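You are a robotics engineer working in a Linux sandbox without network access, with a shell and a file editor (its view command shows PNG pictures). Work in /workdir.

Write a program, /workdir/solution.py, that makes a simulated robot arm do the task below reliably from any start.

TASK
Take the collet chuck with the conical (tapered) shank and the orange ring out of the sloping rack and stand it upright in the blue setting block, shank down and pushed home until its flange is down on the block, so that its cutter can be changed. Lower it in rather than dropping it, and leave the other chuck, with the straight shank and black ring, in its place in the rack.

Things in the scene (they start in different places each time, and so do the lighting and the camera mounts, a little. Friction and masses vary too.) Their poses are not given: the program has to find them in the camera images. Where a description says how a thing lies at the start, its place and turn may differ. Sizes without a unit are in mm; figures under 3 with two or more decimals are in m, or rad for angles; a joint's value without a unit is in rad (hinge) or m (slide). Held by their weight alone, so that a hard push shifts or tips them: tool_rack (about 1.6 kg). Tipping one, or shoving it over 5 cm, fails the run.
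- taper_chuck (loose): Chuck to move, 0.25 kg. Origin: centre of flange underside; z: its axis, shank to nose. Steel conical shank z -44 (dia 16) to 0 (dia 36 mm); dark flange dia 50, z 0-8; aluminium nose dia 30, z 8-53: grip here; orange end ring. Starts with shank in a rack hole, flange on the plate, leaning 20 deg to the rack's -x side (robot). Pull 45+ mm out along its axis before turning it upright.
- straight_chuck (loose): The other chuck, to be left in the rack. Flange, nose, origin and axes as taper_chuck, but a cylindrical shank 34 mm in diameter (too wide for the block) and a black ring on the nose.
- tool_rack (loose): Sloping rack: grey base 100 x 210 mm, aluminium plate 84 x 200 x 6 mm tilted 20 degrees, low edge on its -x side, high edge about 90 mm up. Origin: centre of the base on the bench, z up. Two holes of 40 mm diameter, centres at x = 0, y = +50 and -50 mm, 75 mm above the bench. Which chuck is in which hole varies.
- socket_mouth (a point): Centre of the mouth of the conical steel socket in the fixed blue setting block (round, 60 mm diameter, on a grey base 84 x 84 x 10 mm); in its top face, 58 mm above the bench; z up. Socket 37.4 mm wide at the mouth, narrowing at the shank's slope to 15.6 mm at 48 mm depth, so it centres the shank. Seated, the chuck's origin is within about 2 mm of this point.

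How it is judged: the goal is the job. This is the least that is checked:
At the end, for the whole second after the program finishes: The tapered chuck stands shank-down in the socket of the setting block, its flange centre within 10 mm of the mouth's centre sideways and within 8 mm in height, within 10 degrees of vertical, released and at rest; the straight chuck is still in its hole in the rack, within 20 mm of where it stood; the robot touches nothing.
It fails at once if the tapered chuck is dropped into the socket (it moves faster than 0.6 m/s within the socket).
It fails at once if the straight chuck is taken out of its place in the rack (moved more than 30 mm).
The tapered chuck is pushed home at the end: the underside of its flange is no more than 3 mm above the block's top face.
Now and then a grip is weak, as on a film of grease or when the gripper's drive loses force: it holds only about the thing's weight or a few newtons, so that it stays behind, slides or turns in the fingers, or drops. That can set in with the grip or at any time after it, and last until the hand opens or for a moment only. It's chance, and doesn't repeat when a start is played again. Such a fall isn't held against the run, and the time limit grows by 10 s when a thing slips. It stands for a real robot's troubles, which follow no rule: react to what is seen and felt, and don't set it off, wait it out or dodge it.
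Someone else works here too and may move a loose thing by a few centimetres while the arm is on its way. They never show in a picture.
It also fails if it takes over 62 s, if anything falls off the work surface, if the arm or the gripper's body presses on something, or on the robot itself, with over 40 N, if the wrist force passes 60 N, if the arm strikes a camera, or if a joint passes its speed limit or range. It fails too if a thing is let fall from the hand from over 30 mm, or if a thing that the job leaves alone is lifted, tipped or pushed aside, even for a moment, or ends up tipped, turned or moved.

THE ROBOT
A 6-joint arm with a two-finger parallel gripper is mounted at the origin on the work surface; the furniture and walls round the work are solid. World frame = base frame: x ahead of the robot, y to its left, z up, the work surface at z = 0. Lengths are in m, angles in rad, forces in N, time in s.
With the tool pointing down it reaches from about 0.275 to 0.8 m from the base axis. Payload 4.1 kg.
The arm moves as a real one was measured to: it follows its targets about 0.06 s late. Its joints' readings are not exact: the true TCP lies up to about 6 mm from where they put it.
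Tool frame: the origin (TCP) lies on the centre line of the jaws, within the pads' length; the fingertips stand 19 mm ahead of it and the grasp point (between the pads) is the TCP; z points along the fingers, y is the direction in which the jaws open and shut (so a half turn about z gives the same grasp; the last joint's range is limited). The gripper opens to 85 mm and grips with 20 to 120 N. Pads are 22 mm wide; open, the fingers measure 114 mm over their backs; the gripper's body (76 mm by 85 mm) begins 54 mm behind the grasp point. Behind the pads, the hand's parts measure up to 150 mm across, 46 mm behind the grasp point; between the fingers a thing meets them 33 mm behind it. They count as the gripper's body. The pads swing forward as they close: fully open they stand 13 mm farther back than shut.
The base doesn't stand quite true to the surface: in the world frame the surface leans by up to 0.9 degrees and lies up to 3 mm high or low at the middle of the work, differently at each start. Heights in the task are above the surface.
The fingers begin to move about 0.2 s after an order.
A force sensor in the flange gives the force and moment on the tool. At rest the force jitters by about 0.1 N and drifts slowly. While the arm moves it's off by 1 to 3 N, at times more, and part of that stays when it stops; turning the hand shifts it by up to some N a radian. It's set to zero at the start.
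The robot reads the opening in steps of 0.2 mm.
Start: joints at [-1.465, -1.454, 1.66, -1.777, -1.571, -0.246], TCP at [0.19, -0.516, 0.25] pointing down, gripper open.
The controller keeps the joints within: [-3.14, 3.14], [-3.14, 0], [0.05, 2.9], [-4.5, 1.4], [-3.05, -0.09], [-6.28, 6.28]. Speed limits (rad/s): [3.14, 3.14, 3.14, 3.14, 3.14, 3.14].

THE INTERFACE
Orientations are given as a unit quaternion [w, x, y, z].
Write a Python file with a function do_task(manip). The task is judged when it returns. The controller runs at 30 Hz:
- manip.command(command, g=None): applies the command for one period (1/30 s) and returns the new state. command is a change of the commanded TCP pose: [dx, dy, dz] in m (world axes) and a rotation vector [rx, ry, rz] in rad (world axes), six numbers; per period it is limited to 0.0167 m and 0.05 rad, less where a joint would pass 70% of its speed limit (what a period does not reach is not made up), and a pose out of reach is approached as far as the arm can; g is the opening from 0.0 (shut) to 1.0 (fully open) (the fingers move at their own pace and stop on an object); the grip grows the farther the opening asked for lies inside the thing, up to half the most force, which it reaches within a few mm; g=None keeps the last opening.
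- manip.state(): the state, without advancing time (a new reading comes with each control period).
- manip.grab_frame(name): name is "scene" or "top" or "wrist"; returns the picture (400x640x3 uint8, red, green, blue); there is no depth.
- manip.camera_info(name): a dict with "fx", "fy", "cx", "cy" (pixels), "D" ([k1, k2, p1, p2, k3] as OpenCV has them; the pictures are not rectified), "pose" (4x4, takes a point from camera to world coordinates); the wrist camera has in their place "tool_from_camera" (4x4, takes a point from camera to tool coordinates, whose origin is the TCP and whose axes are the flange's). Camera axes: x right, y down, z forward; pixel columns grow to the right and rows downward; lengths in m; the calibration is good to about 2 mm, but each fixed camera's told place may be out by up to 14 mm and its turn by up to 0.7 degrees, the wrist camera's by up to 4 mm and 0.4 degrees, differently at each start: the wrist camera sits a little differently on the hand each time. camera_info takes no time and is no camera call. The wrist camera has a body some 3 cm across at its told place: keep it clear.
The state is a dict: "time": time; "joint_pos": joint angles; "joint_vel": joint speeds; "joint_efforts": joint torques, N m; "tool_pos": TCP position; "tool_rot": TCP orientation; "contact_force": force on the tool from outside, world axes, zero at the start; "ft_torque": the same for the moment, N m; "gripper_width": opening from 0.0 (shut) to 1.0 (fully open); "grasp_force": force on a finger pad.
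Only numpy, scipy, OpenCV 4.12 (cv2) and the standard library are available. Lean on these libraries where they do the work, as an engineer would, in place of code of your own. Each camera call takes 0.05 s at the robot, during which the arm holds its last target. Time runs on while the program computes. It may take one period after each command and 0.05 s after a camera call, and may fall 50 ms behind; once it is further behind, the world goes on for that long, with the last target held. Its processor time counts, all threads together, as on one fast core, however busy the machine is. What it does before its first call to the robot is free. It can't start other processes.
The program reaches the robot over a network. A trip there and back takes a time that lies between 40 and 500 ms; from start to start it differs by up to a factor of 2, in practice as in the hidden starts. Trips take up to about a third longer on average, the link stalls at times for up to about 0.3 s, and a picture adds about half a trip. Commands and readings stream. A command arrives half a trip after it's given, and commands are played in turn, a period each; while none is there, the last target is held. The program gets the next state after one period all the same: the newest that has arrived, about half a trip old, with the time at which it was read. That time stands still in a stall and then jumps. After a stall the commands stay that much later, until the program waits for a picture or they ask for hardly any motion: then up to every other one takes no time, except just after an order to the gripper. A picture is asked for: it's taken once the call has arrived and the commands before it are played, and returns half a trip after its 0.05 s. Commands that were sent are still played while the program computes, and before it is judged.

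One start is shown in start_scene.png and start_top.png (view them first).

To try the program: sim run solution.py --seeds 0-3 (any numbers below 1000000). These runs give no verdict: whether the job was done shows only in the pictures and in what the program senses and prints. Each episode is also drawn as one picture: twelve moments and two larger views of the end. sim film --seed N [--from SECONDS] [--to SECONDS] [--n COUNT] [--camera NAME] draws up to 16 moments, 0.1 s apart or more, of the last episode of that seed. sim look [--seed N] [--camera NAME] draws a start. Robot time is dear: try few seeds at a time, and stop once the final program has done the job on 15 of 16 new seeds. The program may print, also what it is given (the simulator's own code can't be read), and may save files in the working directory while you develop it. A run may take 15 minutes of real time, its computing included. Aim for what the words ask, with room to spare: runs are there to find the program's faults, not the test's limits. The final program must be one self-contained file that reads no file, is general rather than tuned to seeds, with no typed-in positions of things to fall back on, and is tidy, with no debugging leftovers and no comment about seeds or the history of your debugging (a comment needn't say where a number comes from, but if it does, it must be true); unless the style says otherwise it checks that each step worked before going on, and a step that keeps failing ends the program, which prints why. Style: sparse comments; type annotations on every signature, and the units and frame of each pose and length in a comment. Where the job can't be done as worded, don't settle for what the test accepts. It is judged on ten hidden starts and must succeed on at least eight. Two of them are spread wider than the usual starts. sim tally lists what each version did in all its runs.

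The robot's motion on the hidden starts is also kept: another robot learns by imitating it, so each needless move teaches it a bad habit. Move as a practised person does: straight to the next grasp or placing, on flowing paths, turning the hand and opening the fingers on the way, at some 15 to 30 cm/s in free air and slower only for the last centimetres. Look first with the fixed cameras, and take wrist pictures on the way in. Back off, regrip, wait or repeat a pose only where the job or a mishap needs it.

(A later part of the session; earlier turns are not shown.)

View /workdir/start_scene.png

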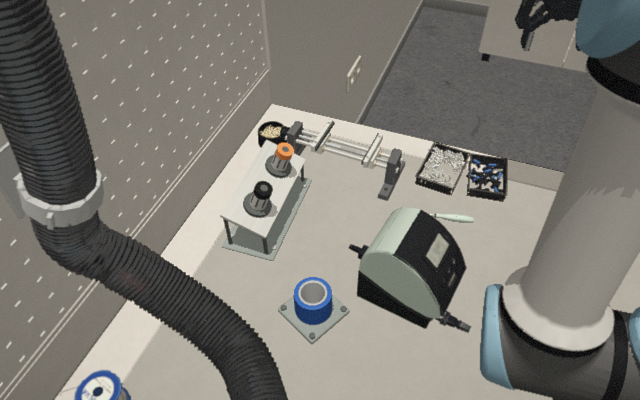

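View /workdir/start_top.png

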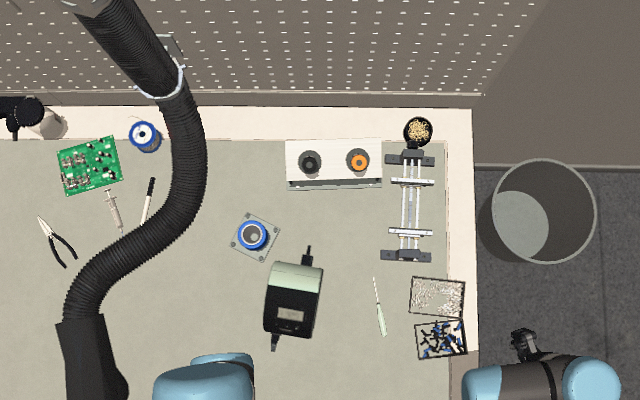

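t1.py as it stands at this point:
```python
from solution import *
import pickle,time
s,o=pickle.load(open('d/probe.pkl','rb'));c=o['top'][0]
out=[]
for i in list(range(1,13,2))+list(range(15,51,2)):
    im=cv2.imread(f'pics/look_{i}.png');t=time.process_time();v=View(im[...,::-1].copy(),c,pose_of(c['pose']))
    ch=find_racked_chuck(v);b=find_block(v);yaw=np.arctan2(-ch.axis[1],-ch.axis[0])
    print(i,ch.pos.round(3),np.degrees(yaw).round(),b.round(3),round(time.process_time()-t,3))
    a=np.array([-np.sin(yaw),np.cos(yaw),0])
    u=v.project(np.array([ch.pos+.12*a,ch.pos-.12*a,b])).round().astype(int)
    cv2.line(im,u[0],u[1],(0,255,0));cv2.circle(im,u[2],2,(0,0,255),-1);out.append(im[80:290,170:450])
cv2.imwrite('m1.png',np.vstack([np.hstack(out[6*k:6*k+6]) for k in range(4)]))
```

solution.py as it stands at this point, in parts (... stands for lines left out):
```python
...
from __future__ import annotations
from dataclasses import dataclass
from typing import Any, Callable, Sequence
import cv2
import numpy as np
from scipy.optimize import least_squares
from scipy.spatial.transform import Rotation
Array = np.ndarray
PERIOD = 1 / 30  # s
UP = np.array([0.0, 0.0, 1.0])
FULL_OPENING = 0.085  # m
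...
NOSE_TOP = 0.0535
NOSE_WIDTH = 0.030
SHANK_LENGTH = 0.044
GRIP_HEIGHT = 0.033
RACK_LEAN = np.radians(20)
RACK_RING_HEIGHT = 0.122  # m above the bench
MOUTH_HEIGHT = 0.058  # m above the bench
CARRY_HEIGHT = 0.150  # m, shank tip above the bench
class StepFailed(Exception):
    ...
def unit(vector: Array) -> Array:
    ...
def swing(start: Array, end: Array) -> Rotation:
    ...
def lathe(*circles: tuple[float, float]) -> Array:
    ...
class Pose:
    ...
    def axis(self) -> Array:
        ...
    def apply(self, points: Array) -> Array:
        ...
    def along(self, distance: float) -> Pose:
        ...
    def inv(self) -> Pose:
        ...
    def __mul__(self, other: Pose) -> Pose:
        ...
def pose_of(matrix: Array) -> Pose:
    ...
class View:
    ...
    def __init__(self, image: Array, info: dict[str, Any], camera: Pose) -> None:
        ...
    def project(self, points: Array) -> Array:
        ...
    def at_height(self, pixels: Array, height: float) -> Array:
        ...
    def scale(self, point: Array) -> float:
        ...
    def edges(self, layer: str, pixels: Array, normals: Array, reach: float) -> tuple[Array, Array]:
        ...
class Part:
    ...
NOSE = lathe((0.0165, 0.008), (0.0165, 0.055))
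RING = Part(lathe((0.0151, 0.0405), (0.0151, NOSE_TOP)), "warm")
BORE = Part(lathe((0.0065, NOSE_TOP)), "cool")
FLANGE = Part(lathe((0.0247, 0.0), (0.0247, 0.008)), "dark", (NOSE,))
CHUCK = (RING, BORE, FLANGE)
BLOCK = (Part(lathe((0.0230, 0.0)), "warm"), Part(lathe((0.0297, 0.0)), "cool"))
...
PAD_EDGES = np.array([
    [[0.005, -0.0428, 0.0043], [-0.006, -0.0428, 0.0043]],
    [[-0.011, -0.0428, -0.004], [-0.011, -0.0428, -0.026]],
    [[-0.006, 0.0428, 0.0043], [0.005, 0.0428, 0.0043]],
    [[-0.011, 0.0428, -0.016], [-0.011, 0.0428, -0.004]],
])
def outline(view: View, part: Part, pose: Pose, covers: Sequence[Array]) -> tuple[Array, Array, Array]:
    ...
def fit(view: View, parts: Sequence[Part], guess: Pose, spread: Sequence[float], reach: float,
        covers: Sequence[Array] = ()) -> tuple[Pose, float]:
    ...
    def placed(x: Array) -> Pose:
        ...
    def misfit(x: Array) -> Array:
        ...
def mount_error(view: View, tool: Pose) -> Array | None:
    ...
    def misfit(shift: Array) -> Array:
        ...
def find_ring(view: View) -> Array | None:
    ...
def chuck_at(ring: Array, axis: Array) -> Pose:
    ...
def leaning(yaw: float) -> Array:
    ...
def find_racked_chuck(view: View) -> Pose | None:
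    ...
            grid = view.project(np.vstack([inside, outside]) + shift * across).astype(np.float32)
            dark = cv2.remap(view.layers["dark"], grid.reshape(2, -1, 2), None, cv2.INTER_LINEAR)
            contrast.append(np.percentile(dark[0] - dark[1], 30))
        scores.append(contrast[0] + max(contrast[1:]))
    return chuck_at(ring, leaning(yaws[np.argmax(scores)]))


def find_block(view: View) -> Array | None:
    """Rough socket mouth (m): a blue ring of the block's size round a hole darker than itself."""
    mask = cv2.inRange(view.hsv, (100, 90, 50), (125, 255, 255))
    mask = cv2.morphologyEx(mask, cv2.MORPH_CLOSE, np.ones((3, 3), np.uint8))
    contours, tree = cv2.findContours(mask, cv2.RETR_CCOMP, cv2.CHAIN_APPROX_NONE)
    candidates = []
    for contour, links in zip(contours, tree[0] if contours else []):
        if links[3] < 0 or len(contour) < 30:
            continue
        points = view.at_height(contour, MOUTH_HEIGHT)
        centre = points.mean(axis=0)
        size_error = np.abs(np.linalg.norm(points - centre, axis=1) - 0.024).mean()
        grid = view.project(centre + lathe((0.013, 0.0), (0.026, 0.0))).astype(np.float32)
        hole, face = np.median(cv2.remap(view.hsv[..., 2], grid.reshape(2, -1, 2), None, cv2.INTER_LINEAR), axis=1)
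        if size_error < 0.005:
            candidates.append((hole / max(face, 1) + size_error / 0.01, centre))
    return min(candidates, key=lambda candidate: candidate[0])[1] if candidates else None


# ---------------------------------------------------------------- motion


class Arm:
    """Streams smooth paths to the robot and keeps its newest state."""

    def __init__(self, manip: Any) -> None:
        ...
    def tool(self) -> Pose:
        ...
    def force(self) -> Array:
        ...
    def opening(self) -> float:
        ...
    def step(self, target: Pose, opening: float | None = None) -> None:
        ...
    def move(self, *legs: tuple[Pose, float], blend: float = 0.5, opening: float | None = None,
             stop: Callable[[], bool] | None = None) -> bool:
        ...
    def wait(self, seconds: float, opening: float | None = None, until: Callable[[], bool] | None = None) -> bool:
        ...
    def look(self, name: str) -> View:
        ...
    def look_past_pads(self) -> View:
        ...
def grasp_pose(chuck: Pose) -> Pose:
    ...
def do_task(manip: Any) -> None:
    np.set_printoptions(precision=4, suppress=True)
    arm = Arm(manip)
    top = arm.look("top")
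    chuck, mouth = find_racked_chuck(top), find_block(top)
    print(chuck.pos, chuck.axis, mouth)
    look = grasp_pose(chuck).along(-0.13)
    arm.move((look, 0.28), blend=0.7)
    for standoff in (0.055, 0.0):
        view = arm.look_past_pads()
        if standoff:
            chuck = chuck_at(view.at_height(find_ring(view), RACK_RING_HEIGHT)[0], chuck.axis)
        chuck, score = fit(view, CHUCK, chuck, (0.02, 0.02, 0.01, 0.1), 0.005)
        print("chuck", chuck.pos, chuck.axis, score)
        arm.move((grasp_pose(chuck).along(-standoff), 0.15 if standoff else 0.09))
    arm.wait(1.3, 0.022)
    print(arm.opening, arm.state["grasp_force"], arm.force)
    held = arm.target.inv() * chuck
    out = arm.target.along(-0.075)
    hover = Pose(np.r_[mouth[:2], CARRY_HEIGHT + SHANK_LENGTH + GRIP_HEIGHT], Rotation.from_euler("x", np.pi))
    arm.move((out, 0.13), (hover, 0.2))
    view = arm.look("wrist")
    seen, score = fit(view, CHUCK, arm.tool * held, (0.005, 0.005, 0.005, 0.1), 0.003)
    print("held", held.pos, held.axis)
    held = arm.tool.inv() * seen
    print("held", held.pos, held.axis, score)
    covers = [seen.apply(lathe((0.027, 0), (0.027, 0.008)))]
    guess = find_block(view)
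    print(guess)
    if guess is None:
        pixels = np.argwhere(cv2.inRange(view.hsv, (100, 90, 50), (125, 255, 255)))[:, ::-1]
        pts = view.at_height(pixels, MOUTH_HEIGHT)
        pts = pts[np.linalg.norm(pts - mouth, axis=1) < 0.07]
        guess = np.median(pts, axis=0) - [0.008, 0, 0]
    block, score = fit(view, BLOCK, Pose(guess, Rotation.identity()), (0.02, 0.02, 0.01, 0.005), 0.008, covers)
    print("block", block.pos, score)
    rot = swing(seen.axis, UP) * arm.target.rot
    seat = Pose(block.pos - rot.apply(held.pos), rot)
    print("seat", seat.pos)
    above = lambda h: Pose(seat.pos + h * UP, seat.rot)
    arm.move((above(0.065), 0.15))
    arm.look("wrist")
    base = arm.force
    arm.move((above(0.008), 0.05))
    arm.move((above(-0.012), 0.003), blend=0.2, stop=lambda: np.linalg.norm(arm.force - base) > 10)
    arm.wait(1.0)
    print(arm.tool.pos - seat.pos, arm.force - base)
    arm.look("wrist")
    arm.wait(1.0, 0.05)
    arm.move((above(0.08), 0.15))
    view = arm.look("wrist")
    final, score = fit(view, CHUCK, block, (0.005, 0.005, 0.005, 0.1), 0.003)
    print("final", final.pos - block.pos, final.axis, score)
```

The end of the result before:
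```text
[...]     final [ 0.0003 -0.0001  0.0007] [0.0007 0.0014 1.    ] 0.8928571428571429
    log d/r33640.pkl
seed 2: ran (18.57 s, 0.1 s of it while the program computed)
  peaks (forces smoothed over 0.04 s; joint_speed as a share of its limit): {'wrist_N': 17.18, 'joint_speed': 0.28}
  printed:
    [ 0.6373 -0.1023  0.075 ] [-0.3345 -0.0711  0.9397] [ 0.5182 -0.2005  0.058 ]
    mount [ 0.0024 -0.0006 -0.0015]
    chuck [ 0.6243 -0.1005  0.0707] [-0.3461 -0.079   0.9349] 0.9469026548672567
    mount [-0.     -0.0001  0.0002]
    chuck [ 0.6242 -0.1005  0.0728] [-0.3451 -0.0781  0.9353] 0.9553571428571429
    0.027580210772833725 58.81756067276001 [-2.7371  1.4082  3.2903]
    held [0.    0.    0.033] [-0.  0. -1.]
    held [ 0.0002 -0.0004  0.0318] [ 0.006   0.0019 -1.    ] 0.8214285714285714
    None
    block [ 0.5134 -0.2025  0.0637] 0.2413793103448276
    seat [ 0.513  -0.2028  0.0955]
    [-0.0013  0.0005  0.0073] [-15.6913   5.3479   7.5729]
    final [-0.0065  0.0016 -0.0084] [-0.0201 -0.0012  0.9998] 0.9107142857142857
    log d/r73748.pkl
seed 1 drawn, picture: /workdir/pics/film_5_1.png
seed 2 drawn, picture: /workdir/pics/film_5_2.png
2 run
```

```bash
cd /workdir; cat > show.py <<'E'
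import cv2,numpy as np,pickle,sys
np.set_printoptions(precision=4,suppress=True,linewidth=170)
L=pickle.load(open(f'd/r{sys.argv[1]}.pkl','rb'))
a,b,st=map(float,sys.argv[2:5])
pos=L['pics'][0][3]['tool_pos'].copy();k=0
for i,(c,g,s) in enumerate(L['cmd']):
    pos=pos+c[:3]
    if a<=s['time']<=b and i%int(st)==0: print(i,round(s['time'],2),pos*1e3//.1/10,s['tool_pos']*1e3//.1/10,s['contact_force'].round(1),s['ft_torque'].round(2),round(s['gripper_width']*85,1),round(s['grasp_force'],1),g and round(g*85,1))
print([(p[0],round(p[3]['time'],1)) for p in L['pics']])
I=[p[1][...,::-1] for p in L['pics'][1:]]
while len(I)%3: I.append(I[0]*0)
cv2.imwrite(sys.argv[5] if len(sys.argv)>5 else 'm1.png',np.vstack([np.hstack(I[k:k+3]) for k in range(0,len(I),3)]))
E
python3 show.py 33640 5.5 18 3; python3 show.py 73748 12 16 3 m2.png
```

View /workdir/m1.png

View /workdir/m2.png

```text
126 5.55 [ 539.5 -109.9  120.8] [ 530.2 -114.5  150.9] [-0.4  5.9  2. ] [-0.24  0.46  0.11] 85.0 0.0 None
129 5.65 [ 542.  -108.8  112.8] [ 532.1 -113.6  145. ] [-0.5  6.1  1. ] [-0.25  0.47  0.11] 85.0 0.0 None
132 5.72 [ 543.8 -107.9  106.9] [ 533.9 -112.7  139. ] [-0.8  6.2  1.4] [-0.24  0.47  0.11] 85.0 0.0 None
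135 5.83 [ 544.7 -107.5  104. ] [ 536.5 -111.4  130.5] [-0.9  6.1  1.3] [-0.25  0.46  0.11] 85.0 0.0 None
138 5.95 [ 544.9 -107.4  103.4] [ 539.8 -109.8  119.9] [-1.3  6.3  0.9] [-0.25  0.46  0.12] 85.0 0.0 None
141 6.03 [ 544.9 -107.4  103.3] [ 541.6 -108.9  113.9] [-0.4  5.9  1.1] [-0.24  0.48  0.11] 85.0 0.0 22.0
144 6.12 [ 544.9 -107.4  103.3] [ 543.6 -107.9  107.6] [-0.5  6.4  0.8] [-0.24  0.48  0.1 ] 85.0 0.0 22.0
147 6.22 [ 544.9 -107.4  103.3] [ 544.6 -107.5  104.3] [-0.7  6.6  1.2] [-0.24  0.47  0.11] 85.0 0.0 22.0
150 6.34 [ 544.9 -107.4  103.3] [ 544.9 -107.3  103.3] [-1.1  6.4  1.2] [-0.24  0.46  0.11] 85.0 0.0 22.0
153 6.45 [ 544.9 -107.4  103.3] [ 545.  -107.3  103.3] [-1.   6.1  1.3] [-0.25  0.47  0.11] 85.0 0.0 22.0
156 6.53 [ 544.9 -107.4  103.3] [ 545.  -107.4  103.4] [-1.   6.3  1.2] [-0.23  0.46  0.12] 84.5 0.0 22.0
159 6.63 [ 544.9 -107.4  103.3] [ 545.  -107.4  103.4] [-0.9  6.4  1.3] [-0.25  0.49  0.11] 71.7 0.0 22.0
162 6.73 [ 544.9 -107.4  103.3] [ 545.  -107.4  103.4] [-1.1  6.2  1.4] [-0.24  0.47  0.11] 57.6 0.0 22.0
165 6.84 [ 544.9 -107.4  103.3] [ 545.  -107.4  103.4] [-1.1  6.2  1.3] [-0.24  0.47  0.11] 41.2 0.0 22.0
168 6.92 [ 544.9 -107.4  103.3] [ 545.  -107.4  103.4] [-8.9 12.2 14.1] [1.5  1.3  0.81] 28.1 23.2 22.0
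171 7.03 [ 544.9 -107.4  103.3] [ 545.1 -107.4  103.6] [-1.4  6.1  4.4] [-0.19  0.41  0.12] 27.6 59.1 22.0
174 7.13 [ 544.9 -107.4  103.3] [ 545.1 -107.5  103.6] [-1.2  6.   4.5] [-0.2   0.41  0.11] 27.6 59.1 22.0
177 7.23 [ 544.9 -107.4  103.3] [ 545.1 -107.4  103.6] [-1.1  5.9  4.4] [-0.21  0.38  0.13] 27.6 59.1 22.0
180 7.33 [ 544.9 -107.4  103.4] [ 545.1 -107.5  103.6] [-1.1  6.   4.4] [-0.21  0.4   0.11] 27.6 59.1 None
183 7.44 [ 544.7 -107.5  104.2] [ 545.1 -107.5  103.6] [-1.3  5.9  4.5] [-0.21  0.4   0.1 ] 27.6 59.1 None
186 7.53 [ 543.4 -108.1  108.1] [ 545.1 -107.5  103.6] [-1.2  6.   4. ] [-0.22  0.42  0.1 ] 27.6 59.1 None
189 7.65 [ 540.8 -109.4  116.5] [ 545.1 -107.5  103.6] [-0.8  5.9  3.9] [-0.22  0.36  0.09] 27.6 59.1 None
192 7.74 [ 537.1 -111.2  127.9] [ 545.  -107.5  103.6] [0.4 6.  0.8] [-0.34  0.32  0.08] 27.6 59.0 None
195 7.83 [ 533.2 -113.1  140.1] [ 544.5 -107.5  104.4] [ 0.4  6.9 -0.6] [-0.28  0.37  0.07] 27.6 59.1 None
198 7.92 [ 529.3 -115.1  152.3] [ 542.9 -108.1  108.6] [-0.6  5.7 -1.7] [-0.32  0.68  0.11] 27.6 59.1 None
201 8.04 [ 524.1 -117.6  164.1] [ 539.6 -109.8  119. ] [-1.1  6.3 -2.1] [-0.34  0.7   0.1 ] 27.6 59.1 None
204 8.1 [ 515.6 -121.7  174.8] [ 537.5 -110.9  125.8] [-1.   6.2 -1.2] [-0.34  0.69  0.12] 27.6 59.1 None
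207 8.23 [ 503.2 -127.5  184.1] [ 532.3 -113.5  142.2] [-0.8  6.7 -2. ] [-0.35  0.67  0.1 ] 27.6 59.1 None
210 8.33 [ 488.5 -134.5  192.6] [ 528.2 -115.5  154.4] [-0.6  5.9 -1.3] [-0.32  0.66  0.11] 27.6 59.1 None
213 8.43 [ 473.3 -141.7  201. ] [ 523.1 -118.   165.1] [ 0.   6.  -1.2] [-0.31  0.6   0.11] 27.6 59.1 None
216 8.53 [ 458.2 -148.9  209.3] [ 514.2 -122.3  175.6] [-0.1  6.3 -1.8] [-0.24  0.56  0.12] 27.6 59.1 None
219 8.62 [ 443.8 -155.7  217.2] [ 501.7 -128.2  184.7] [-2.5  5.9 -0.2] [-0.38  1.03  0.12] 27.6 59.1 None
222 8.74 [ 433.  -160.8  223.2] [ 486.7 -135.2  193.3] [ 0.7  5.3 -2.4] [-0.16  0.45  0.12] 27.6 59.1 None
225 8.82 [ 427.6 -163.3  226.2] [ 476.2 -140.3  199.3] [ 1.7  5.2 -2.6] [-0.06  0.28  0.11] 27.6 59.1 None
228 8.95 [ 426.3 -164.   226.9] [ 457.7 -149.   209.3] [ 0.5  5.7 -2.5] [-0.09  0.27  0.11] 27.6 59.1 None
231 9.57 [ 426.2 -164.   226.9] [ 426.1 -163.9  226.8] [ 1.9  5.  -2.5] [ 0.03 -0.    0.11] 27.6 59.1 None
234 9.66 [ 426.3 -164.2  225.9] [ 426.1 -163.9  226.8] [ 1.5  5.  -2.3] [0.03 0.01 0.1 ] 27.6 59.1 None
237 9.81 [ 426.9 -165.1  221.2] [ 426.1 -163.9  226.8] [ 1.8  5.1 -2.5] [0.02 0.02 0.09] 27.6 59.1 None
240 9.91 [ 428.2 -166.9  211.3] [ 426.1 -163.9  226.8] [ 1.7  5.  -2.4] [0.03 0.02 0.08] 27.6 59.1 None
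243 10.0 [ 429.9 -169.5  197.6] [ 426.2 -164.   226.4] [ 1.9  5.2 -2.3] [0.03 0.02 0.09] 27.6 59.1 None
246 10.03 [ 431.8 -172.2  183.1] [ 426.3 -164.2  225.8] [ 1.9  5.  -1.9] [ 0.05 -0.01  0.09] 27.6 59.1 None
249 10.12 [ 433.5 -174.7  169.5] [ 426.7 -164.8  222.4] [ 1.7  4.9 -1.2] [ 0.04 -0.01  0.09] 27.6 59.1 None
252 10.28 [ 434.8 -176.6  159.5] [ 428.8 -167.8  206.6] [ 1.8  4.1 -1.3] [0.03 0.02 0.11] 27.6 59.1 None
255 10.38 [ 435.4 -177.5  154.9] [ 430.1 -170.   193.5] [ 1.1  5.3 -3.4] [0.07 0.18 0.08] 27.6 59.2 None
258 10.5 [ 435.5 -177.6  153.8] [ 432.4 -173.1  178. ] [ 3.   4.4 -3.2] [-0.06 -0.11  0.08] 27.6 59.2 None
261 11.16 [ 435.5 -177.7  153.8] [ 435.4 -177.6  153.6] [ 2.   5.2 -2.4] [0.03 0.02 0.09] 27.6 59.2 None
264 11.26 [ 435.5 -177.7  153.1] [ 435.4 -177.6  153.7] [ 2.   5.2 -2.1] [0.03 0.02 0.08] 27.6 59.2 None
267 11.37 [ 435.5 -177.7  150.9] [ 435.4 -177.6  153.6] [ 1.9  5.1 -2.2] [0.03 0.   0.1 ] 27.6 59.2 None
270 11.47 [ 435.5 -177.7  147. ] [ 435.4 -177.6  153.6] [ 2.1  5.1 -2.2] [0.03 0.04 0.1 ] 27.6 59.2 None
273 11.57 [ 435.5 -177.7  142.1] [ 435.4 -177.6  153.3] [ 2.   5.  -2.1] [0.03 0.02 0.1 ] 27.6 59.2 None
276 11.67 [ 435.5 -177.7  137.1] [ 435.4 -177.6  152.3] [ 1.5  4.5 -2.2] [0.02 0.03 0.09] 27.6 59.2 None
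279 11.77 [ 435.5 -177.7  132.1] [ 435.4 -177.6  149.6] [ 1.7  5.  -1.9] [0.04 0.02 0.1 ] 27.6 59.2 None
282 11.87 [ 435.5 -177.7  127.1] [ 435.4 -177.6  145.2] [ 1.5  4.7 -2. ] [ 0.   -0.01  0.08] 27.6 59.2 None
285 11.97 [ 435.5 -177.7  122.1] [ 435.4 -177.6  142.2] [ 1.9  4.1 -1.3] [-0.01  0.01  0.08] 27.6 59.2 None
288 12.08 [ 435.5 -177.7  117.1] [ 435.4 -177.6  136.9] [ 2.   4.9 -2.7] [0.02 0.02 0.1 ] 27.6 59.2 None
291 12.14 [ 435.5 -177.7  112.1] [ 435.4 -177.6  133.9] [ 1.7  5.3 -2.4] [0.01 0.04 0.08] 27.6 59.2 None
294 12.24 [ 435.5 -177.7  107.2] [ 435.4 -177.6  129. ] [ 1.5  5.2 -1.6] [0.03 0.01 0.07] 27.6 59.2 None
297 12.35 [ 435.5 -177.7  102.5] [ 435.4 -177.6  123.5] [ 2.   4.6 -2.4] [0.02 0.02 0.1 ] 27.6 59.2 None
300 12.48 [ 435.5 -177.7   99. ] [ 435.4 -177.6  116.9] [ 1.2  5.2 -1.8] [0.01 0.03 0.09] 27.6 59.2 None
303 12.57 [ 435.5 -177.7   97.2] [ 435.4 -177.6  112.3] [ 1.7  5.2 -1.6] [0.01 0.03 0.1 ] 27.6 59.2 None
306 12.68 [ 435.5 -177.7   96.8] [ 435.4 -177.6  106.9] [ 1.5  4.9 -1.7] [0.02 0.01 0.09] 27.6 59.2 None
309 12.78 [ 435.5 -177.7   96.8] [ 435.4 -177.5  102.2] [ 1.2  4.8 -2.2] [0.03 0.01 0.06] 27.6 59.2 None
312 12.88 [ 435.5 -177.7   96.7] [ 435.4 -177.5   98.8] [ 1.9  4.9 -2.4] [0.02 0.03 0.1 ] 27.6 59.2 None
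315 12.97 [ 435.5 -177.7   96.4] [ 435.3 -177.5   97.2] [ 1.8  5.1 -2.3] [0.02 0.03 0.08] 27.6 59.2 None
318 13.07 [ 435.5 -177.7   96.1] [ 435.3 -177.5   96.6] [ 1.8  4.7 -2.1] [0.01 0.01 0.09] 27.6 59.2 None
321 13.15 [ 435.5 -177.7   95.8] [ 435.4 -177.6   96.6] [ 1.6  4.7 -2. ] [0.02 0.04 0.09] 27.6 59.2 None
324 13.27 [ 435.5 -177.7   95.5] [ 435.4 -177.6   96.5] [ 1.8  5.1 -2.1] [0.03 0.02 0.08] 27.6 59.2 None
327 13.38 [ 435.5 -177.7   95.2] [ 435.4 -177.6   96.1] [ 1.7  5.1 -2. ] [0.01 0.   0.08] 27.6 59.2 None
330 13.48 [ 435.5 -177.7   94.9] [ 435.4 -177.6   95.8] [ 1.7  4.8 -1.9] [0.03 0.01 0.08] 27.6 59.2 None
333 13.57 [ 435.5 -177.7   94.6] [ 435.4 -177.6   95.6] [ 1.7  4.9 -1.9] [0.01 0.02 0.08] 27.6 59.2 None
336 13.65 [ 435.5 -177.7   94.3] [ 435.4 -177.5   95.3] [ 2.  5. -2.] [0.02 0.03 0.08] 27.6 59.2 None
339 13.69 [ 435.5 -177.7   94. ] [ 435.4 -177.6   95.2] [ 1.9  5.  -2.1] [0.03 0.02 0.07] 27.6 59.2 None
342 13.88 [ 435.5 -177.7   93.7] [ 435.4 -177.5   94.6] [ 1.9  5.  -2.1] [0.03 0.03 0.1 ] 27.6 59.2 None
345 13.97 [ 435.5 -177.7   93.4] [ 435.4 -177.6   94.4] [ 1.5  5.1 -2.5] [0.01 0.   0.08] 27.6 59.2 None
348 14.08 [ 435.5 -177.7   93.1] [ 435.4 -177.6   94. ] [ 1.8  5.2 -2.1] [0.01 0.   0.08] 27.6 59.2 None
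351 14.18 [ 435.5 -177.7   92.8] [ 435.4 -177.5   93.7] [ 2.1  4.9 -1.9] [0.01 0.   0.07] 27.6 59.2 None
354 14.27 [ 435.5 -177.7   92.5] [ 435.4 -177.5   93.5] [ 1.8  5.  -2.2] [0.05 0.01 0.1 ] 27.6 59.2 None
357 14.38 [ 435.5 -177.7   92.2] [ 435.4 -177.6   93.2] [ 1.4  5.1 -2. ] [0.03 0.   0.09] 27.6 59.2 None
360 14.47 [ 435.5 -177.7   91.9] [ 435.4 -177.6   92.9] [ 1.4  5.3 -2.4] [0.02 0.04 0.09] 27.6 59.2 None
363 14.57 [ 435.5 -177.7   91.6] [ 435.4 -177.6   92.6] [ 1.2  5.  -2.3] [0.   0.02 0.09] 27.6 59.2 None
366 14.65 [ 435.5 -177.7   91.3] [ 435.4 -177.6   92.3] [ 1.6  4.9 -2.1] [0.01 0.01 0.09] 27.6 59.2 None
369 14.71 [ 435.5 -177.7   91. ] [ 435.4 -177.6   92.2] [ 1.6  5.2 -2.3] [0.04 0.01 0.09] 27.6 59.2 None
372 14.81 [ 435.5 -177.7   90.7] [ 435.4 -177.6   91.9] [ 1.5  5.4 -0. ] [0.16 0.12 0.08] 27.6 59.3 None
375 14.95 [ 435.5 -177.7   90.4] [ 435.6 -177.7   91.8] [0.6 6.2 5.6] [0.34 0.4  0.08] 27.6 59.8 None
378 15.05 [ 435.5 -177.7   90.2] [ 435.7 -177.8   91.7] [-0.1  6.8  9.4] [0.51 0.61 0.07] 27.6 60.2 None
381 15.12 [ 435.5 -177.7   90.2] [ 435.8 -177.8   91.6] [-0.5  6.9 12.1] [0.6  0.75 0.06] 27.6 60.5 None
384 15.22 [ 435.5 -177.7   90.2] [ 435.9 -177.9   91.5] [-0.9  7.3 15.9] [0.75 0.96 0.05] 27.6 61.0 None
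387 15.37 [ 435.5 -177.7   90.2] [ 436.  -178.1   91.4] [-1.4  7.6 22.1] [0.97 1.26 0.08] 27.6 61.6 None
390 15.47 [ 435.5 -177.7   90.2] [ 436.1 -178.1   91.4] [-1.7  7.8 22.8] [0.99 1.33 0.06] 27.6 61.7 None
393 15.53 [ 435.5 -177.7   90.2] [ 436.1 -178.1   91.4] [-1.7  7.8 22.6] [0.99 1.3  0.07] 27.6 61.7 None
396 15.68 [ 435.5 -177.7   90.2] [ 436.1 -178.1   91.4] [-1.7  7.7 22.8] [0.97 1.29 0.06] 27.6 61.7 None
399 15.75 [ 435.5 -177.7   90.2] [ 436.1 -178.1   91.4] [-1.8  7.8 22.6] [0.97 1.31 0.06] 27.6 61.7 None
402 15.85 [ 435.5 -177.7   90.2] [ 436.1 -178.1   91.4] [-1.5  7.9 22.8] [0.97 1.31 0.06] 27.6 61.7 None
405 15.96 [ 435.5 -177.7   90.2] [ 436.1 -178.1   91.4] [-1.8  7.8 22.7] [0.96 1.29 0.06] 27.6 61.7 None
408 16.52 [ 435.5 -177.7   90.2] [ 436.1 -178.1   91.4] [-1.7  7.8 22.4] [0.99 1.32 0.06] 27.6 61.7 50.0
411 16.67 [ 435.5 -177.7   90.2] [ 436.1 -178.1   91.4] [-1.6  7.7 22.5] [0.99 1.31 0.05] 27.6 61.7 50.0
414 16.73 [ 435.5 -177.7   90.2] [ 436.1 -178.2   91.4] [-1.8  7.8 22.7] [0.97 1.3  0.06] 27.6 61.7 50.0
417 16.86 [ 435.5 -177.7   90.2] [ 436.1 -178.1   91.4] [-1.7  7.8 22.6] [0.98 1.3  0.07] 27.6 61.7 50.0
420 16.97 [ 435.5 -177.7   90.2] [ 436.1 -178.1   91.4] [-1.6  7.7 22.6] [0.97 1.31 0.05] 27.6 61.7 50.0
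423 17.05 [ 435.5 -177.7   90.2] [ 436.  -178.    91.1] [ 1.4  5.2 -0.3] [0.05 0.05 0.09] 31.1 0.0 50.0
426 17.17 [ 435.5 -177.7   90.2] [ 435.5 -177.7   90.2] [1.5 4.9 0.2] [0.03 0.   0.1 ] 48.2 0.0 50.0
429 17.27 [ 435.5 -177.7   90.2] [ 435.5 -177.7   90.2] [1.7 5.1 0.1] [0.03 0.01 0.09] 50.0 0.0 50.0
432 17.35 [ 435.5 -177.7   90.2] [ 435.5 -177.6   90.2] [1.6 5.2 0. ] [0.03 0.01 0.09] 50.0 0.0 50.0
435 17.46 [ 435.5 -177.7   90.2] [ 435.5 -177.7   90.2] [1.7 5.1 0.3] [0.03 0.01 0.09] 50.0 0.0 50.0
438 17.52 [ 435.5 -177.7   90.2] [ 435.5 -177.7   90.2] [1.7 5.1 0.2] [0.02 0.01 0.07] 50.0 0.0 None
441 17.66 [ 435.5 -177.7   91.2] [ 435.5 -177.7   90.2] [1.5 5.1 0.1] [0.04 0.   0.1 ] 50.0 0.0 None
444 17.73 [ 435.5 -177.7   96.1] [ 435.5 -177.7   90.2] [1.6 5.1 0.3] [ 0.03 -0.01  0.08] 50.0 0.0 None
447 17.82 [ 435.5 -177.7  106.2] [ 435.5 -177.7   90.2] [1.6 5.2 0.1] [ 0.03 -0.02  0.1 ] 50.0 0.0 None
450 17.88 [ 435.5 -177.7  120.2] [ 435.5 -177.6   90.2] [1.5 4.9 0.1] [ 0.02 -0.    0.09] 50.0 0.0 None
[('top', 0.3), ('wrist', 3.4), ('wrist', 4.9), ('wrist', 9.5), ('wrist', 11.1), ('wrist', 16.5), ('wrist', 19.0)]
282 12.01 [ 512.9 -202.9  135.5] [ 512.9 -202.8  155.5] [-0.2  1.4 -2. ] [-0.01  0.02 -0.02] 27.6 59.2 None
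285 12.08 [ 512.9 -202.9  130.5] [ 512.8 -202.8  152.1] [-0.   1.9 -2.8] [0.   0.02 0.  ] 27.6 59.2 None
288 12.22 [ 512.9 -202.9  125.5] [ 512.8 -202.8  145.5] [ 0.4  1.4 -2.5] [0.   0.01 0.01] 27.6 59.2 None
291 12.32 [ 512.9 -202.9  120.5] [ 512.8 -202.8  140.5] [-0.1  1.5 -2.6] [0.01 0.03 0.  ] 27.6 59.2 None
294 12.42 [ 512.9 -202.9  115.5] [ 512.8 -202.8  135.5] [-0.3  1.8 -2.5] [-0.02  0.02  0.  ] 27.6 59.2 None
297 12.53 [ 512.9 -202.9  110.6] [ 512.8 -202.8  130.1] [ 0.1  1.1 -2.9] [-0.03  0.02 -0.  ] 27.6 59.2 None
300 12.61 [ 512.9 -202.9  106.6] [ 512.8 -202.8  125.9] [-0.3  1.1 -2.9] [ 0.    0.03 -0.  ] 27.6 59.2 None
303 12.68 [ 512.9 -202.9  104.3] [ 512.8 -202.8  122.6] [-0.4  1.5 -2.3] [ 0.01  0.03 -0.01] 27.6 59.2 None
306 12.75 [ 512.9 -202.9  103.5] [ 512.8 -202.8  118.8] [ 0.3  1.9 -2.5] [ 0.    0.02 -0.02] 27.6 59.2 None
309 12.92 [ 512.9 -202.9  103.5] [ 512.5 -202.8  110.5] [-6.   2.6 -0.4] [0.26 1.64 0.01] 27.6 59.4 None
312 12.99 [ 512.9 -202.9  103.4] [ 512.2 -202.7  107.2] [-9.3  4.1  1.7] [0.77 2.81 0.  ] 27.6 59.6 None
315 13.12 [ 512.9 -202.9  103.4] [ 511.8 -202.4  103.6] [-14.1   6.5   4.2] [1.42 4.17 0.01] 27.6 59.9 None
318 13.18 [ 512.9 -202.9  103.4] [ 511.7 -202.4  103. ] [-15.    6.5   4.6] [1.54 4.39 0.  ] 27.6 59.9 None
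321 13.24 [ 512.9 -202.9  103.4] [ 511.7 -202.3  102.7] [-15.7   6.9   4.6] [ 1.58  4.51 -0.  ] 27.6 60.0 None
324 13.43 [ 512.9 -202.9  103.4] [ 511.7 -202.4  102.7] [-15.9   7.    5.3] [ 1.64  4.59 -0.01] 27.6 60.0 None
327 13.53 [ 512.9 -202.9  103.4] [ 511.7 -202.4  102.7] [-15.8   6.9   5.3] [ 1.64  4.6  -0.  ] 27.6 60.0 None
330 13.62 [ 512.9 -202.9  103.4] [ 511.7 -202.4  102.7] [-15.8   7.    5.3] [ 1.61  4.59 -0.  ] 27.6 60.0 None
333 13.68 [ 512.9 -202.9  103.4] [ 511.7 -202.4  102.7] [-16.    7.    5.2] [1.64 4.58 0.02] 27.6 60.0 None
336 13.73 [ 512.9 -202.9  103.4] [ 511.7 -202.4  102.7] [-15.8   7.2   5.4] [1.63 4.59 0.01] 27.6 60.0 None
339 13.93 [ 512.9 -202.9  103.4] [ 511.7 -202.3  102.7] [-15.6   7.2   5.1] [1.62 4.58 0.01] 27.6 60.0 None
342 14.03 [ 512.9 -202.9  103.4] [ 511.7 -202.4  102.7] [-15.8   7.1   5.2] [1.63 4.59 0.02] 27.6 60.0 None
345 14.52 [ 512.9 -202.9  103.4] [ 511.7 -202.4  102.7] [-15.8   7.    5.1] [1.62 4.59 0.01] 27.6 60.0 50.0
348 14.68 [ 512.9 -202.9  103.4] [ 511.7 -202.4  102.7] [-15.9   7.1   5. ] [1.62 4.58 0.02] 27.6 60.0 50.0
351 14.79 [ 512.9 -202.9  103.4] [ 511.7 -202.4  102.7] [-15.9   6.7   5.2] [ 1.59  4.58 -0.01] 27.6 60.0 50.0
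354 14.9 [ 512.9 -202.9  103.4] [ 511.7 -202.4  102.7] [-15.8   7.1   5.3] [ 1.63  4.61 -0.01] 27.6 60.0 50.0
357 15.01 [ 512.9 -202.9  103.4] [ 511.7 -202.4  102.7] [-13.3   5.4   1.1] [1.22 3.48 0.  ] 28.2 30.5 50.0
360 15.08 [ 512.9 -202.9  103.4] [ 512.8 -202.8  103.3] [-0.6  1.9  0.4] [-0.02 -0.01  0.01] 38.3 0.0 50.0
363 15.18 [ 512.9 -202.9  103.4] [ 513.  -202.9  103.4] [-0.5  2.   0. ] [-0.03 -0.   -0.02] 49.8 0.0 50.0
366 15.27 [ 512.9 -202.9  103.4] [ 512.9 -202.9  103.4] [-0.6  1.9  0.1] [-0.02  0.01 -0.02] 50.0 0.0 50.0
369 15.41 [ 512.9 -202.9  103.4] [ 513.  -202.9  103.4] [-0.6  1.8  0.1] [-0.02  0.03  0.01] 50.0 0.0 50.0
372 15.51 [ 512.9 -202.9  103.4] [ 512.9 -202.9  103.4] [-0.7  2.   0.2] [-0.02  0.02 -0.01] 50.0 0.0 50.0
375 15.58 [ 512.9 -202.9  103.8] [ 513.  -202.9  103.4] [-0.5  1.9  0.1] [-0.02 -0.01 -0.01] 50.0 0.0 None
378 15.68 [ 512.9 -202.9  107.1] [ 513.  -202.9  103.4] [-0.5  1.9  0.1] [-0.02  0.01 -0.01] 50.0 0.0 None
381 15.81 [ 512.9 -202.9  115.5] [ 513.  -202.9  103.4] [-0.4  1.9 -0.1] [-0.03  0.02  0.  ] 50.0 0.0 None
384 15.92 [ 512.9 -202.9  128.5] [ 512.9 -202.9  103.5] [-0.8  2.2  0.1] [-0.01  0.01 -0.02] 50.0 0.0 None
387 15.94 [ 512.9 -202.9  143.4] [ 512.9 -202.8  103.7] [-0.3  2.1 -0. ] [-0.03 -0.01 -0.01] 50.0 0.0 None
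[('top', 0.3), ('wrist', 3.6), ('wrist', 5.2), ('wrist', 9.9), ('wrist', 11.3), ('wrist', 14.4), ('wrist', 17.0)]
```

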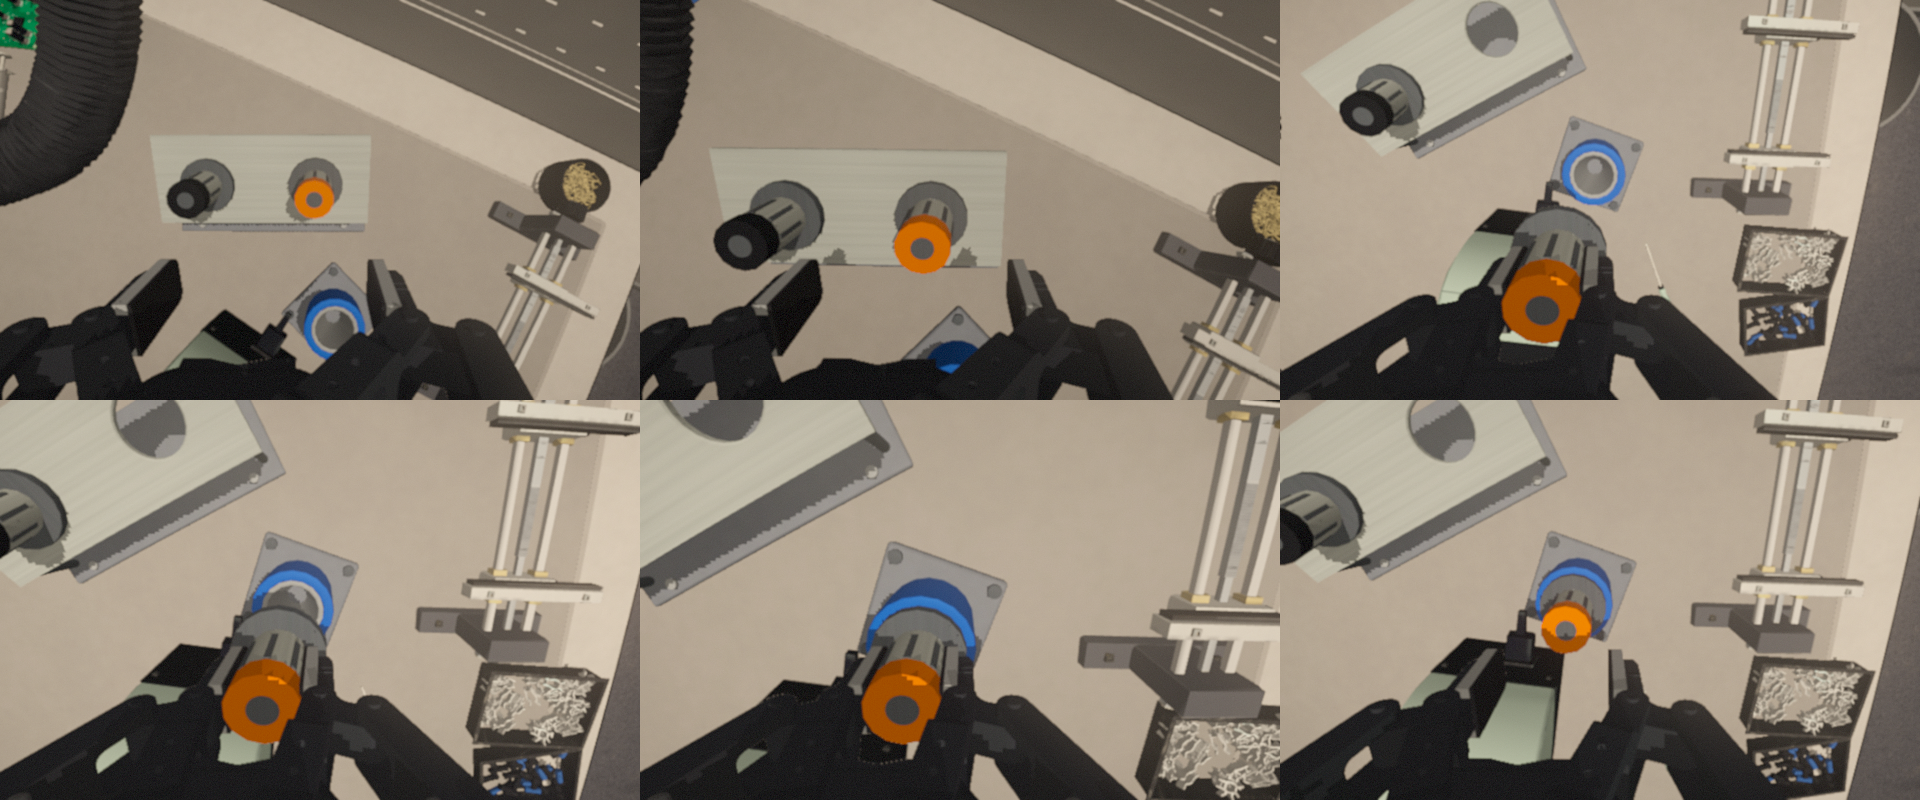

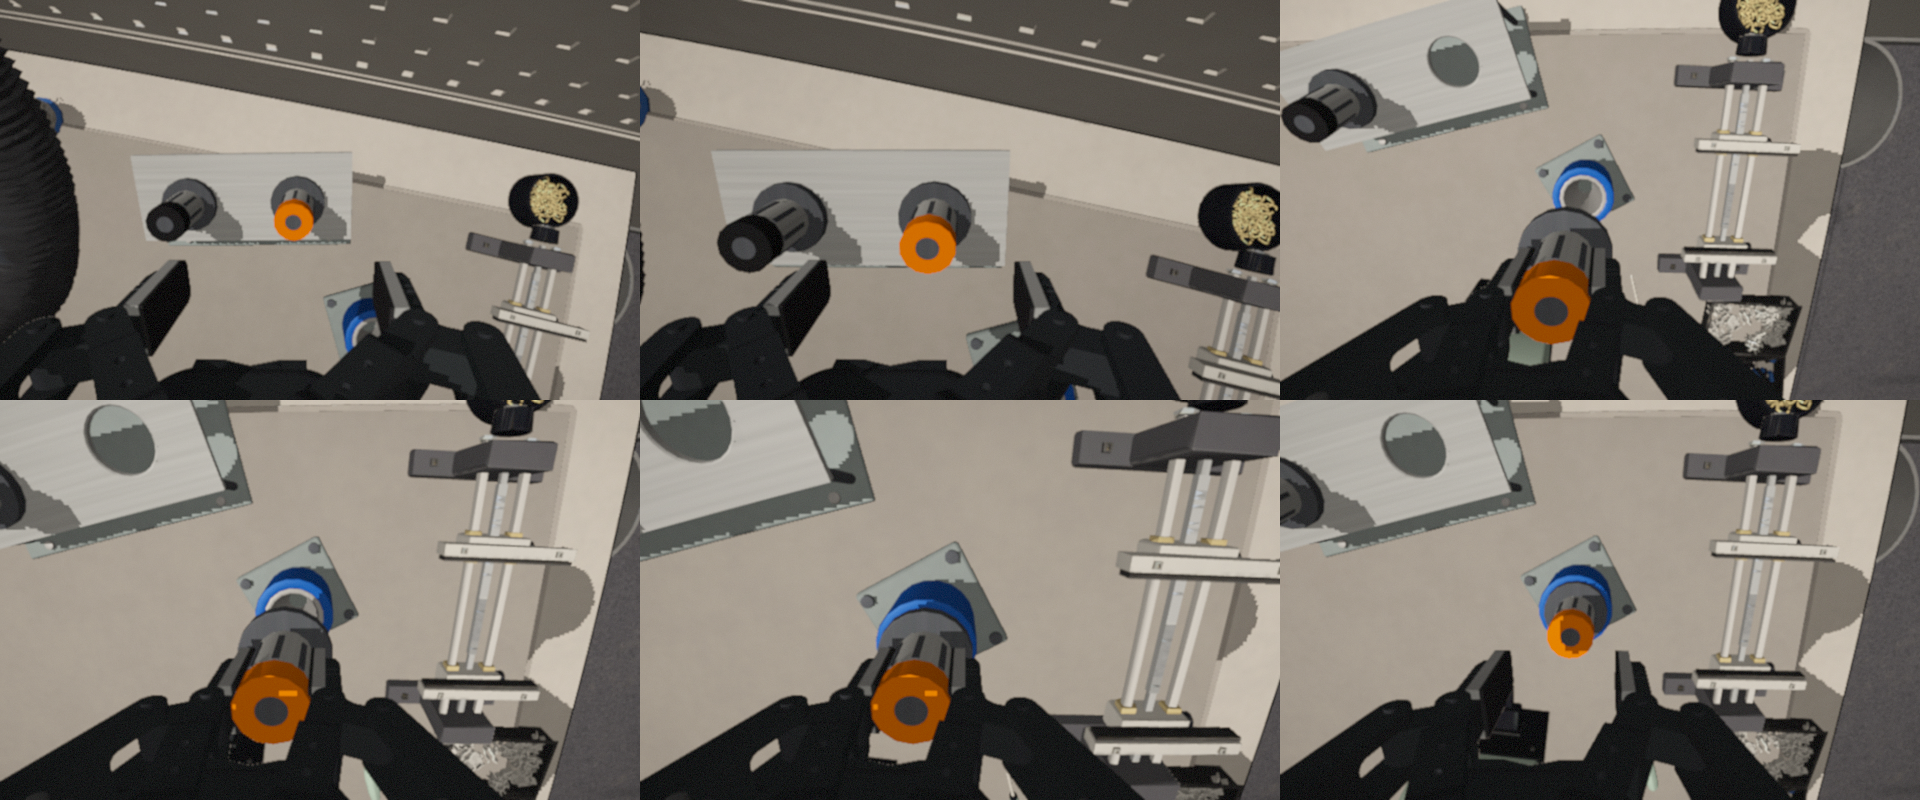

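```bash
cd /workdir; python3 - <<'E'
s=open('solution.py').read()
a=s.index('def find_block');b=s.index('# ---------------------------------------------------------------- motion')
s=s[:a]+'''def find_block(view: View, near: Array | None = None) -> Array | None:
    """Rough socket mouth (m): a blue ring of the block's size, within 0.06 m of near if that is given."""
    rows, columns = np.indices(view.image.shape[:2])
    scale = view.scale(view.at_height(view.matrix[:2, 2], MOUTH_HEIGHT)[0] if near is None else near)
    half = int(0.03 * scale) + 1
    radius = np.hypot(*np.mgrid[-half:half + 1, -half:half + 1]) / scale

    def band(layer: Array, inner: float, outer: float) -> Array:
        kernel = ((radius >= inner) & (radius <= outer)).astype(np.float32)
        return cv2.filter2D(layer, cv2.CV_32F, kernel / kernel.sum())

    blue = cv2.inRange(view.hsv, (100, 90, 50), (125, 255, 255))
    score = (band(blue, 0.024, 0.029) - 2 * band(blue, 0.015, 0.022)) / 255
    if near is None:
        # The socket is darker than its rim; a reel with a white label is not.
        value = np.ascontiguousarray(view.hsv[..., 2])
        score[band(value, 0.008, 0.016) > 1.05 * band(value, 0.024, 0.029)] = 0
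    else:
        column, row = view.project(near[None])[0]
        score[np.hypot(columns - column, rows - row) > 0.06 * scale] = 0
    _, best, _, pixel = cv2.minMaxLoc(score)
    return view.at_height(pixel, MOUTH_HEIGHT)[0] if best > 0.3 else None


'''+s[b:]
a=s.index('    guess = find_block(view)');b=s.index('    block, score = fit(view, BLOCK')
s=s[:a]+'    guess = find_block(view, mouth)\n'+s[b:]
s=s.replace('(0.02, 0.02, 0.01, 0.005), 0.008, covers','(0.02, 0.02, 0.01, 0.005), 0.003, covers')
open('solution.py','w').write(s)
a=s.index('    arm.wait(1.0)\n')
s=s[:a]+'''    print(arm.tool.pos - seat.pos, arm.force - base)
    z=arm.tool.pos[2]-seat.pos[2]
    arm.move((above(z+.0005),.02),blend=.2)
    for w in np.linspace(.022,.029,75): arm.step(arm.target,w)
    arm.wait(.8,.0270)
    arm.move((above(z-.003),.004),blend=.2,stop=lambda: np.linalg.norm(arm.force - base) > 35)
    arm.wait(.6)
    arm.wait(.3,.022)
    arm.move((above(.07),.15))
    arm.move((Pose(seat.pos+[.0,-.13,.07],Rotation.from_euler('y',.25)*seat.rot),.15),(Pose(np.r_[seat.pos[:2]+[.0,-.13],.09],Rotation.from_euler('y',.25)*seat.rot),.1))
    arm.wait(.8,.085)
    arm.move((Pose(arm.target.pos+[0,0,.13],seat.rot),.2))
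    arm.look('wrist');arm.look('top');arm.look('scene');arm.wait(1.5);arm.look('wrist')
'''
open('dev.py','w').write(s+open('wrap.py').read())
E
python3 t1.py | head -30; cat > t2.py <<'E'
from solution import *
import pickle
np.set_printoptions(precision=4,suppress=True)
for f,m in (('33640',[.4263,-.164,.058]),('73748',[.5182,-.2005,.058])):
  L=pickle.load(open(f'd/r{f}.pkl','rb'))
  for k in (3,4):
    n,im,c,s,_=L['pics'][k];tool=Pose(s['tool_pos'],Rotation.from_quat(s['tool_rot'],scalar_first=True))
    v=View(im,c,tool*pose_of(c['tool_from_camera']));g=find_block(v,np.array(m))
    if g is None: print(None);continue
    b,sc=fit(v,BLOCK,Pose(g,Rotation.identity()),(.02,.02,.01,.005),.003,[tool.apply(lathe((.029,.033),(.029,.025)))]);print(g,b.pos,sc)
E
python3 t2.py; sim run dev.py --seeds 3
```

```text
1 [ 0.679 -0.168  0.075] -2.0 [0.485 0.002 0.058] 0.111
3 [ 0.587 -0.082  0.075] 26.0 [ 0.469 -0.159  0.058] 0.104
5 [ 0.647 -0.089  0.075] 14.0 [ 0.533 -0.189  0.058] 0.103
7 [ 0.657 -0.202  0.075] 14.0 [0.536 0.026 0.058] 0.1
9 [ 0.547 -0.156  0.075] -10.0 [0.426 0.011 0.058] 0.096
11 [ 0.653 -0.111  0.075] -20.0 [0.532 0.005 0.058] 0.098
15 [ 0.684 -0.123  0.075] -12.0 [ 0.598 -0.007  0.058] 0.097
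17 [ 0.675 -0.116  0.075] 14.0 [ 0.508 -0.05   0.058] 0.098
19 [ 0.548 -0.049  0.075] -8.0 [0.437 0.055 0.058] 0.097
21 [ 0.617 -0.078  0.075] 20.0 [0.464 0.022 0.058] 0.095
23 [ 0.621 -0.06   0.075] 4.0 [0.441 0.06  0.058] 0.095
25 [ 0.632 -0.08   0.075] -20.0 [ 0.459 -0.232  0.058] 0.111
27 [ 0.548 -0.206  0.075] -6.0 [0.553 0.018 0.058] 0.096
29 [ 0.692 -0.085  0.075] 4.0 [ 0.495 -0.116  0.058] 0.094
31 [ 0.549 -0.008  0.075] 20.0 [ 0.446 -0.211  0.058] 0.099
33 [ 0.676 -0.104  0.075] -2.0 [ 0.427 -0.234  0.058] 0.094
35 [ 0.597 -0.164  0.075] -6.0 [ 0.47  -0.024  0.058] 0.095
37 [ 0.64  -0.01   0.075] -2.0 [ 0.503 -0.116  0.058] 0.096
39 [ 0.651 -0.034  0.075] -6.0 [ 0.523 -0.021  0.058] 0.095
41 [ 0.617 -0.112  0.075] -2.0 [ 0.468 -0.011  0.058] 0.095
43 [ 0.664 -0.064  0.075] -8.0 [ 0.423 -0.23   0.058] 0.097
45 [ 0.584 -0.055  0.075] -0.0 [0.445 0.032 0.058] 0.096
47 [ 0.507 -0.097  0.075] 8.0 [ 0.378 -0.221  0.058] 0.097
49 [ 0.655 -0.082  0.075] -8.0 [ 0.516 -0.195  0.058] 0.097
[ 0.4356 -0.1755  0.058 ] [ 0.4345 -0.1747  0.0567] 1.0
[ 0.4352 -0.1752  0.058 ] [ 0.4349 -0.1752  0.058 ] 1.0
[ 0.5041 -0.2003  0.058 ] [ 0.5038 -0.2006  0.0546] 0.9787234042553191
[ 0.5039 -0.2004  0.058 ] [ 0.5045 -0.2007  0.0566] 0.875
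seed 3: ran (30.22 s, 0.07 s of it while the program computed)
  peaks (forces smoothed over 0.04 s; joint_speed as a share of its limit): {'wrist_N': 18.78, 'joint_speed': 0.22}
  printed:
    [ 0.6343 -0.2207  0.075 ] [-0.3319 -0.0827  0.9397] [0.5137 0.0093 0.058 ]
    mount [-0.0007 -0.0003  0.0012]
    chuck [ 0.6342 -0.2044  0.0692] [-0.3484 -0.0918  0.9329] 0.9734513274336283
    mount [ 0.  0. -0.]
    chuck [ 0.6343 -0.2053  0.0714] [-0.3503 -0.0935  0.9319] 0.963963963963964
    0.027580210772833725 59.28641080856323 [-2.4543  0.1243  2.0879]
    held [-0.    -0.     0.033] [-0.  0. -1.]
    held [-0.0048 -0.0005  0.0371] [ 0.1072  0.0003 -0.9942] 0.7410714285714286
    block [0.5105 0.0249 0.0517] 0.875
    seat [0.5112 0.0244 0.0891]
    [ 0.0004 -0.0001  0.004 ] [-1.4113 -0.1426 10.8114]
    log d/r98681.pkl
seed 3 drawn, picture: /workdir/pics/film_6_3.png
1 run
```

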